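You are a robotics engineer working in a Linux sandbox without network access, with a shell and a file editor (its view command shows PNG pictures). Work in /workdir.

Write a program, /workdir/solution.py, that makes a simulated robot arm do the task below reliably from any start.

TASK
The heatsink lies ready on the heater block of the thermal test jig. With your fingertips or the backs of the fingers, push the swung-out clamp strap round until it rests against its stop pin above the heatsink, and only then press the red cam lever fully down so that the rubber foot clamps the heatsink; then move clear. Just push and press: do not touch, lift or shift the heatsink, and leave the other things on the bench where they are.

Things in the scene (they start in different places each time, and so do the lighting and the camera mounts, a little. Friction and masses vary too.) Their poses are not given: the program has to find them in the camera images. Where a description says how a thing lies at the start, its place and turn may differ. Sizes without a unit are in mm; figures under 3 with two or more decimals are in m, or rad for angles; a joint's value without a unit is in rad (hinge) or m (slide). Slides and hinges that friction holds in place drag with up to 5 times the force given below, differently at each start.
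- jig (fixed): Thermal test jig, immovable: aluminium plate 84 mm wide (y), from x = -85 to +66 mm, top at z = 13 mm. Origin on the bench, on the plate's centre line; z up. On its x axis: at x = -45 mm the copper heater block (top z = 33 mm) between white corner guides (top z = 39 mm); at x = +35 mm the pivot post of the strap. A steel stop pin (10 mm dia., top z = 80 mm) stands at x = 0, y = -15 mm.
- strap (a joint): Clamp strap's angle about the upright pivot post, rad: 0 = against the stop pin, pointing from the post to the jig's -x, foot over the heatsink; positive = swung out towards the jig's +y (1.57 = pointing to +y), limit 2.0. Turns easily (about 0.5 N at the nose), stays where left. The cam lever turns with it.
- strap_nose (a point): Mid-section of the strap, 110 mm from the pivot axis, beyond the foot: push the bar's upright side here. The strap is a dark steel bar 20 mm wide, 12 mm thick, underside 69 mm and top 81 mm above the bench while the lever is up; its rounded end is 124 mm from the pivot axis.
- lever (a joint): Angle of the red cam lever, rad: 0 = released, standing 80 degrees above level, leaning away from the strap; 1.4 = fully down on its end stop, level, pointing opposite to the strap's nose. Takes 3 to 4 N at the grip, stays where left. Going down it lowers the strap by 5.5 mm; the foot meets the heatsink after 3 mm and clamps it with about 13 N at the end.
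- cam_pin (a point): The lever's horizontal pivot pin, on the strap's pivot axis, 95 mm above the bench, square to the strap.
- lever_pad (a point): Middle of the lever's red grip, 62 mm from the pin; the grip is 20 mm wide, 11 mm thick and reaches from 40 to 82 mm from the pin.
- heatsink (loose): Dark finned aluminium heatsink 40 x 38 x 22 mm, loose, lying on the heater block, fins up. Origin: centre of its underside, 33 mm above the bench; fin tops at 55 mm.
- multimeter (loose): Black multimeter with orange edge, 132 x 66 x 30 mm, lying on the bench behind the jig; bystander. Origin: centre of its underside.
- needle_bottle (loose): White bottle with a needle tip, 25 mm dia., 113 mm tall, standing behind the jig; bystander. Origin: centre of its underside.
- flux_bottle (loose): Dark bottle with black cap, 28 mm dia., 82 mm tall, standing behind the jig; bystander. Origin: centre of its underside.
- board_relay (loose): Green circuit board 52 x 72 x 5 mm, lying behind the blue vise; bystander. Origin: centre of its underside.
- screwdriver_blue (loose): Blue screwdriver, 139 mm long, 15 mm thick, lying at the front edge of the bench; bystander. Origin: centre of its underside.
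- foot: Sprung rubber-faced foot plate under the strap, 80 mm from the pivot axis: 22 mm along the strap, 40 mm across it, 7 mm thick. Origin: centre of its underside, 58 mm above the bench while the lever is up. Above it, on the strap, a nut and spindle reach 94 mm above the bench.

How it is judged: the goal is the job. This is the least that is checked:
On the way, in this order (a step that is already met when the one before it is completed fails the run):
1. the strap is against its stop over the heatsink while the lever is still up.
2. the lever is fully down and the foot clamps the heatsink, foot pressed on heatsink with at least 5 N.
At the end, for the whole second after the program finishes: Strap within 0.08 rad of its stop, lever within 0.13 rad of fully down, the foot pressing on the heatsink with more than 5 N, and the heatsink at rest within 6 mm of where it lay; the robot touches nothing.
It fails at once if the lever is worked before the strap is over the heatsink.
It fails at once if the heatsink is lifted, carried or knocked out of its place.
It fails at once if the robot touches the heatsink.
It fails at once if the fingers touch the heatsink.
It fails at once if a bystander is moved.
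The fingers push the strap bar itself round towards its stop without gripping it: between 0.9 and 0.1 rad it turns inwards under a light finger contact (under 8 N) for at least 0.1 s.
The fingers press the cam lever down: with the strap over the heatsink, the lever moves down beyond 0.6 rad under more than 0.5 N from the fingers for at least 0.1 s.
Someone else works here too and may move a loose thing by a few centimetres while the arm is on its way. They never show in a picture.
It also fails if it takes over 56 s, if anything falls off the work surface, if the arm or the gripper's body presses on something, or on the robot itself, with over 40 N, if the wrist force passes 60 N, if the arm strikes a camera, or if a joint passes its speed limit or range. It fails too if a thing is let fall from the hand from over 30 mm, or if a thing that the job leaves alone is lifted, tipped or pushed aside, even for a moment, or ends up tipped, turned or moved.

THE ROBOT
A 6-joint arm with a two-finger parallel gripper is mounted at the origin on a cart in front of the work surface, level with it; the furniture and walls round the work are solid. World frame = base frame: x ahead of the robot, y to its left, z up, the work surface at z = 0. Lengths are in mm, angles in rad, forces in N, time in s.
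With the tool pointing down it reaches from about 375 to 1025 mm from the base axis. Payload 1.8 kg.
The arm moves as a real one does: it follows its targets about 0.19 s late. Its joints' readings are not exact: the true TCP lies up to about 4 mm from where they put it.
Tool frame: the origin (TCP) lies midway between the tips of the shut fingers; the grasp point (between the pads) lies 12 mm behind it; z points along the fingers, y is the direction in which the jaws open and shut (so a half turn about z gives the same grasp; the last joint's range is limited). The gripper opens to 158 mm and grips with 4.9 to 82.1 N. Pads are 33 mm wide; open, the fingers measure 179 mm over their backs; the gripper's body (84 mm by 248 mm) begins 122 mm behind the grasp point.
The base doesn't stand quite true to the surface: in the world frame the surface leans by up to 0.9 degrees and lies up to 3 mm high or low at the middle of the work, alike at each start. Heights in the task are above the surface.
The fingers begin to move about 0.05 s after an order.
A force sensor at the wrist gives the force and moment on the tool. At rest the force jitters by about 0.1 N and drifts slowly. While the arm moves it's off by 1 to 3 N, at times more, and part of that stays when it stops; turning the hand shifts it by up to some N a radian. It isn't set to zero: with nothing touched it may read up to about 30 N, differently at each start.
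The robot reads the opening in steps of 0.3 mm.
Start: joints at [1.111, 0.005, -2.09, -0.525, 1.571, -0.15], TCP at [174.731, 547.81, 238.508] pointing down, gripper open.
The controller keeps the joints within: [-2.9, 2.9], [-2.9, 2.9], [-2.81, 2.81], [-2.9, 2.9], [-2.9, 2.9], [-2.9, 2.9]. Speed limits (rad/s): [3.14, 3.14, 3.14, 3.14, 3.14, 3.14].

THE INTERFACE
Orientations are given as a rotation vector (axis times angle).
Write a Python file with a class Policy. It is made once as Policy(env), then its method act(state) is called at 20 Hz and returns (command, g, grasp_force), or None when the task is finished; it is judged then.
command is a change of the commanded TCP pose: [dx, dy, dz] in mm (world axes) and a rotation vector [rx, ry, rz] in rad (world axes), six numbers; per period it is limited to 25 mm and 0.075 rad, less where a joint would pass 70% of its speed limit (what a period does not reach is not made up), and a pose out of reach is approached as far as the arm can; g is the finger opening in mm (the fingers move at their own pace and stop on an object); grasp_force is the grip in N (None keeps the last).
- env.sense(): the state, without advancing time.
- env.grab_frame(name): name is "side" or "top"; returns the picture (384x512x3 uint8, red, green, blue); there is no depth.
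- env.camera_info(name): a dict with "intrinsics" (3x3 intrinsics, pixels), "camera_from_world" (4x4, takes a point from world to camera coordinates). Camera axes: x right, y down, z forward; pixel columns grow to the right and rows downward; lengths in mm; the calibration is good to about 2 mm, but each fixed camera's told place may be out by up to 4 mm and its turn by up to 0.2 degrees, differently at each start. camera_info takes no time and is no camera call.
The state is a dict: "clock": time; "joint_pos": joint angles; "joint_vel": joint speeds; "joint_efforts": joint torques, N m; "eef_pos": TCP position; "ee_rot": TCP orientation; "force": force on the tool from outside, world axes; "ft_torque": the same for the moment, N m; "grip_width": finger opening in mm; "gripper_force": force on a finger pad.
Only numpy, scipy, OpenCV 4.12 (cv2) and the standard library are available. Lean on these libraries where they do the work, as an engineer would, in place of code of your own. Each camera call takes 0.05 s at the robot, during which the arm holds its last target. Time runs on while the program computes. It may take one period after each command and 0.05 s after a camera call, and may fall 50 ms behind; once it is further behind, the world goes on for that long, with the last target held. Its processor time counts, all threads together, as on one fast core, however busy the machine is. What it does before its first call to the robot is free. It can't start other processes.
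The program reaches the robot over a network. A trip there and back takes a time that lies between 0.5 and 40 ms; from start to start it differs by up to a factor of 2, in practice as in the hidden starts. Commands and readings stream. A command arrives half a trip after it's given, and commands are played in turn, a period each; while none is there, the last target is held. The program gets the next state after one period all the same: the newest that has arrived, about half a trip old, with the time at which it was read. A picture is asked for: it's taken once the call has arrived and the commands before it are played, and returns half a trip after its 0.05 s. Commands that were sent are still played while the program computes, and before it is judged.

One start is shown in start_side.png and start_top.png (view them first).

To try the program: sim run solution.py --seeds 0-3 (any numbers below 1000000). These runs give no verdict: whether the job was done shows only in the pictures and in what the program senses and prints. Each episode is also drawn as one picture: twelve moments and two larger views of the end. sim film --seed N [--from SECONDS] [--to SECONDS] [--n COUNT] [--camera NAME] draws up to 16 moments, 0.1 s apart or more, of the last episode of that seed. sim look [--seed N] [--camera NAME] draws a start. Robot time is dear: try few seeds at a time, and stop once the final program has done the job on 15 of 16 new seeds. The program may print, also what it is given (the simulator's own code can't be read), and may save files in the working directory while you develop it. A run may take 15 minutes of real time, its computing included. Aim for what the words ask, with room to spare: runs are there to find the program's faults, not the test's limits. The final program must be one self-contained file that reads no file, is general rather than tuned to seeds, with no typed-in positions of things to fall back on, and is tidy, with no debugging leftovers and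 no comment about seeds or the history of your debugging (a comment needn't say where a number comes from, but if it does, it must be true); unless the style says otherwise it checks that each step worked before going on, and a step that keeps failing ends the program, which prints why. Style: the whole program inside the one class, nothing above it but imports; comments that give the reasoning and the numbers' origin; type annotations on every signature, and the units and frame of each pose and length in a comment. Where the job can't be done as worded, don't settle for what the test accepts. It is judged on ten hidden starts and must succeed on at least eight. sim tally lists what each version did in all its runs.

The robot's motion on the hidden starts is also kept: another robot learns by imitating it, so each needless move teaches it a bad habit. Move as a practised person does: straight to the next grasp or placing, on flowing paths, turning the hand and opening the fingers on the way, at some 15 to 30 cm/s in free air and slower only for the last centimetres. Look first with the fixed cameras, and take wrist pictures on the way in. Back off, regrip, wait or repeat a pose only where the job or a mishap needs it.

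View /workdir/start_side.png

View /workdir/start_top.png

```bash
cd /workdir; ls -la; sim --help; nproc; python -V
```

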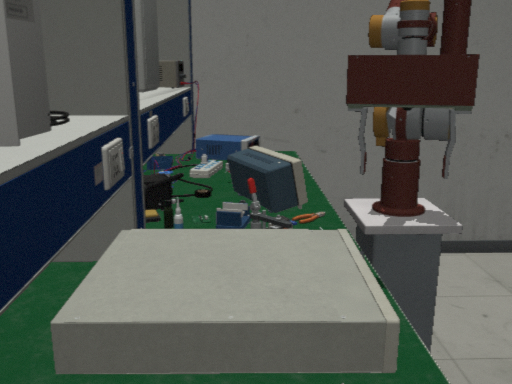

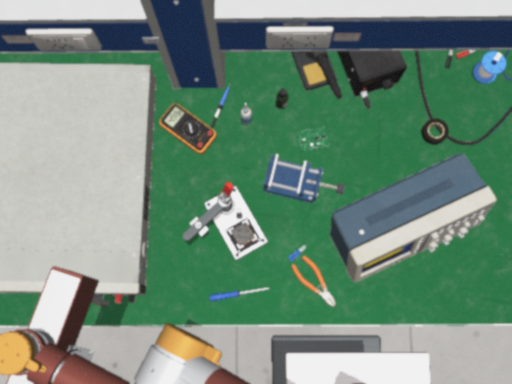

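```text
total 560
drwxr-xr-x  3 agent agent   4096 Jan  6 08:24 .
drwxr-xr-x 23 root  root    4096 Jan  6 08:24 ..
drwxr-xr-x  2 agent agent   4096 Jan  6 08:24 pics
-rw-r--r--  1 agent agent 288119 Jan  1  1970 start_side.png
-rw-r--r--  1 agent agent 266689 Jan  1  1970 start_top.png
usage: sim [-h] {run,look,film,tally} ...

positional arguments:
  {run,look,film,tally}

options:
  -h, --help            show this help message and exit
4
Python 3.13.15
```

```bash
cd /workdir; ls -la pics; for c in run look film tally; do sim $c --help; done; python -c "
import cv2
a=cv2.imread('start_top.png');cv2.imwrite('/tmp/a.png',cv2.resize(a[160:280,160:300],None,fx=7,fy=7,interpolation=cv2.INTER_CUBIC))
a=cv2.imread('start_side.png');cv2.imwrite('/tmp/b.png',cv2.resize(a[140:260,190:330],None,fx=7,fy=7,interpolation=cv2.INTER_CUBIC))"; python -c "import matplotlib"; pip list 2>/dev/null
```

View /tmp/a.png

View /tmp/b.png

```text
total 8
drwxr-xr-x 2 agent agent 4096 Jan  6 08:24 .
drwxr-xr-x 3 agent agent 4096 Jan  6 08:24 ..
usage: sim run [-h] [--seeds SEEDS] [--film] program

positional arguments:
  program

options:
  -h, --help     show this help message and exit
  --seeds SEEDS
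  --film
usage: sim look [-h] [--seed SEED] [--camera CAMERA]

options:
  -h, --help       show this help message and exit
  --seed SEED
  --camera CAMERA
usage: sim film [-h] [--seed SEED] [--from START] [--to STOP] [--n N]
                [--camera CAMERA]

options:
  -h, --help       show this help message and exit
  --seed SEED
  --from START
  --to STOP
  --n N
  --camera CAMERA
usage: sim tally [-h] [program]

positional arguments:
  program

options:
  -h, --help  show this help message and exit
Traceback (most recent call last):
  File "<string>", line 1, in <module>
    import matplotlib
ModuleNotFoundError: No module named 'matplotlib'
```

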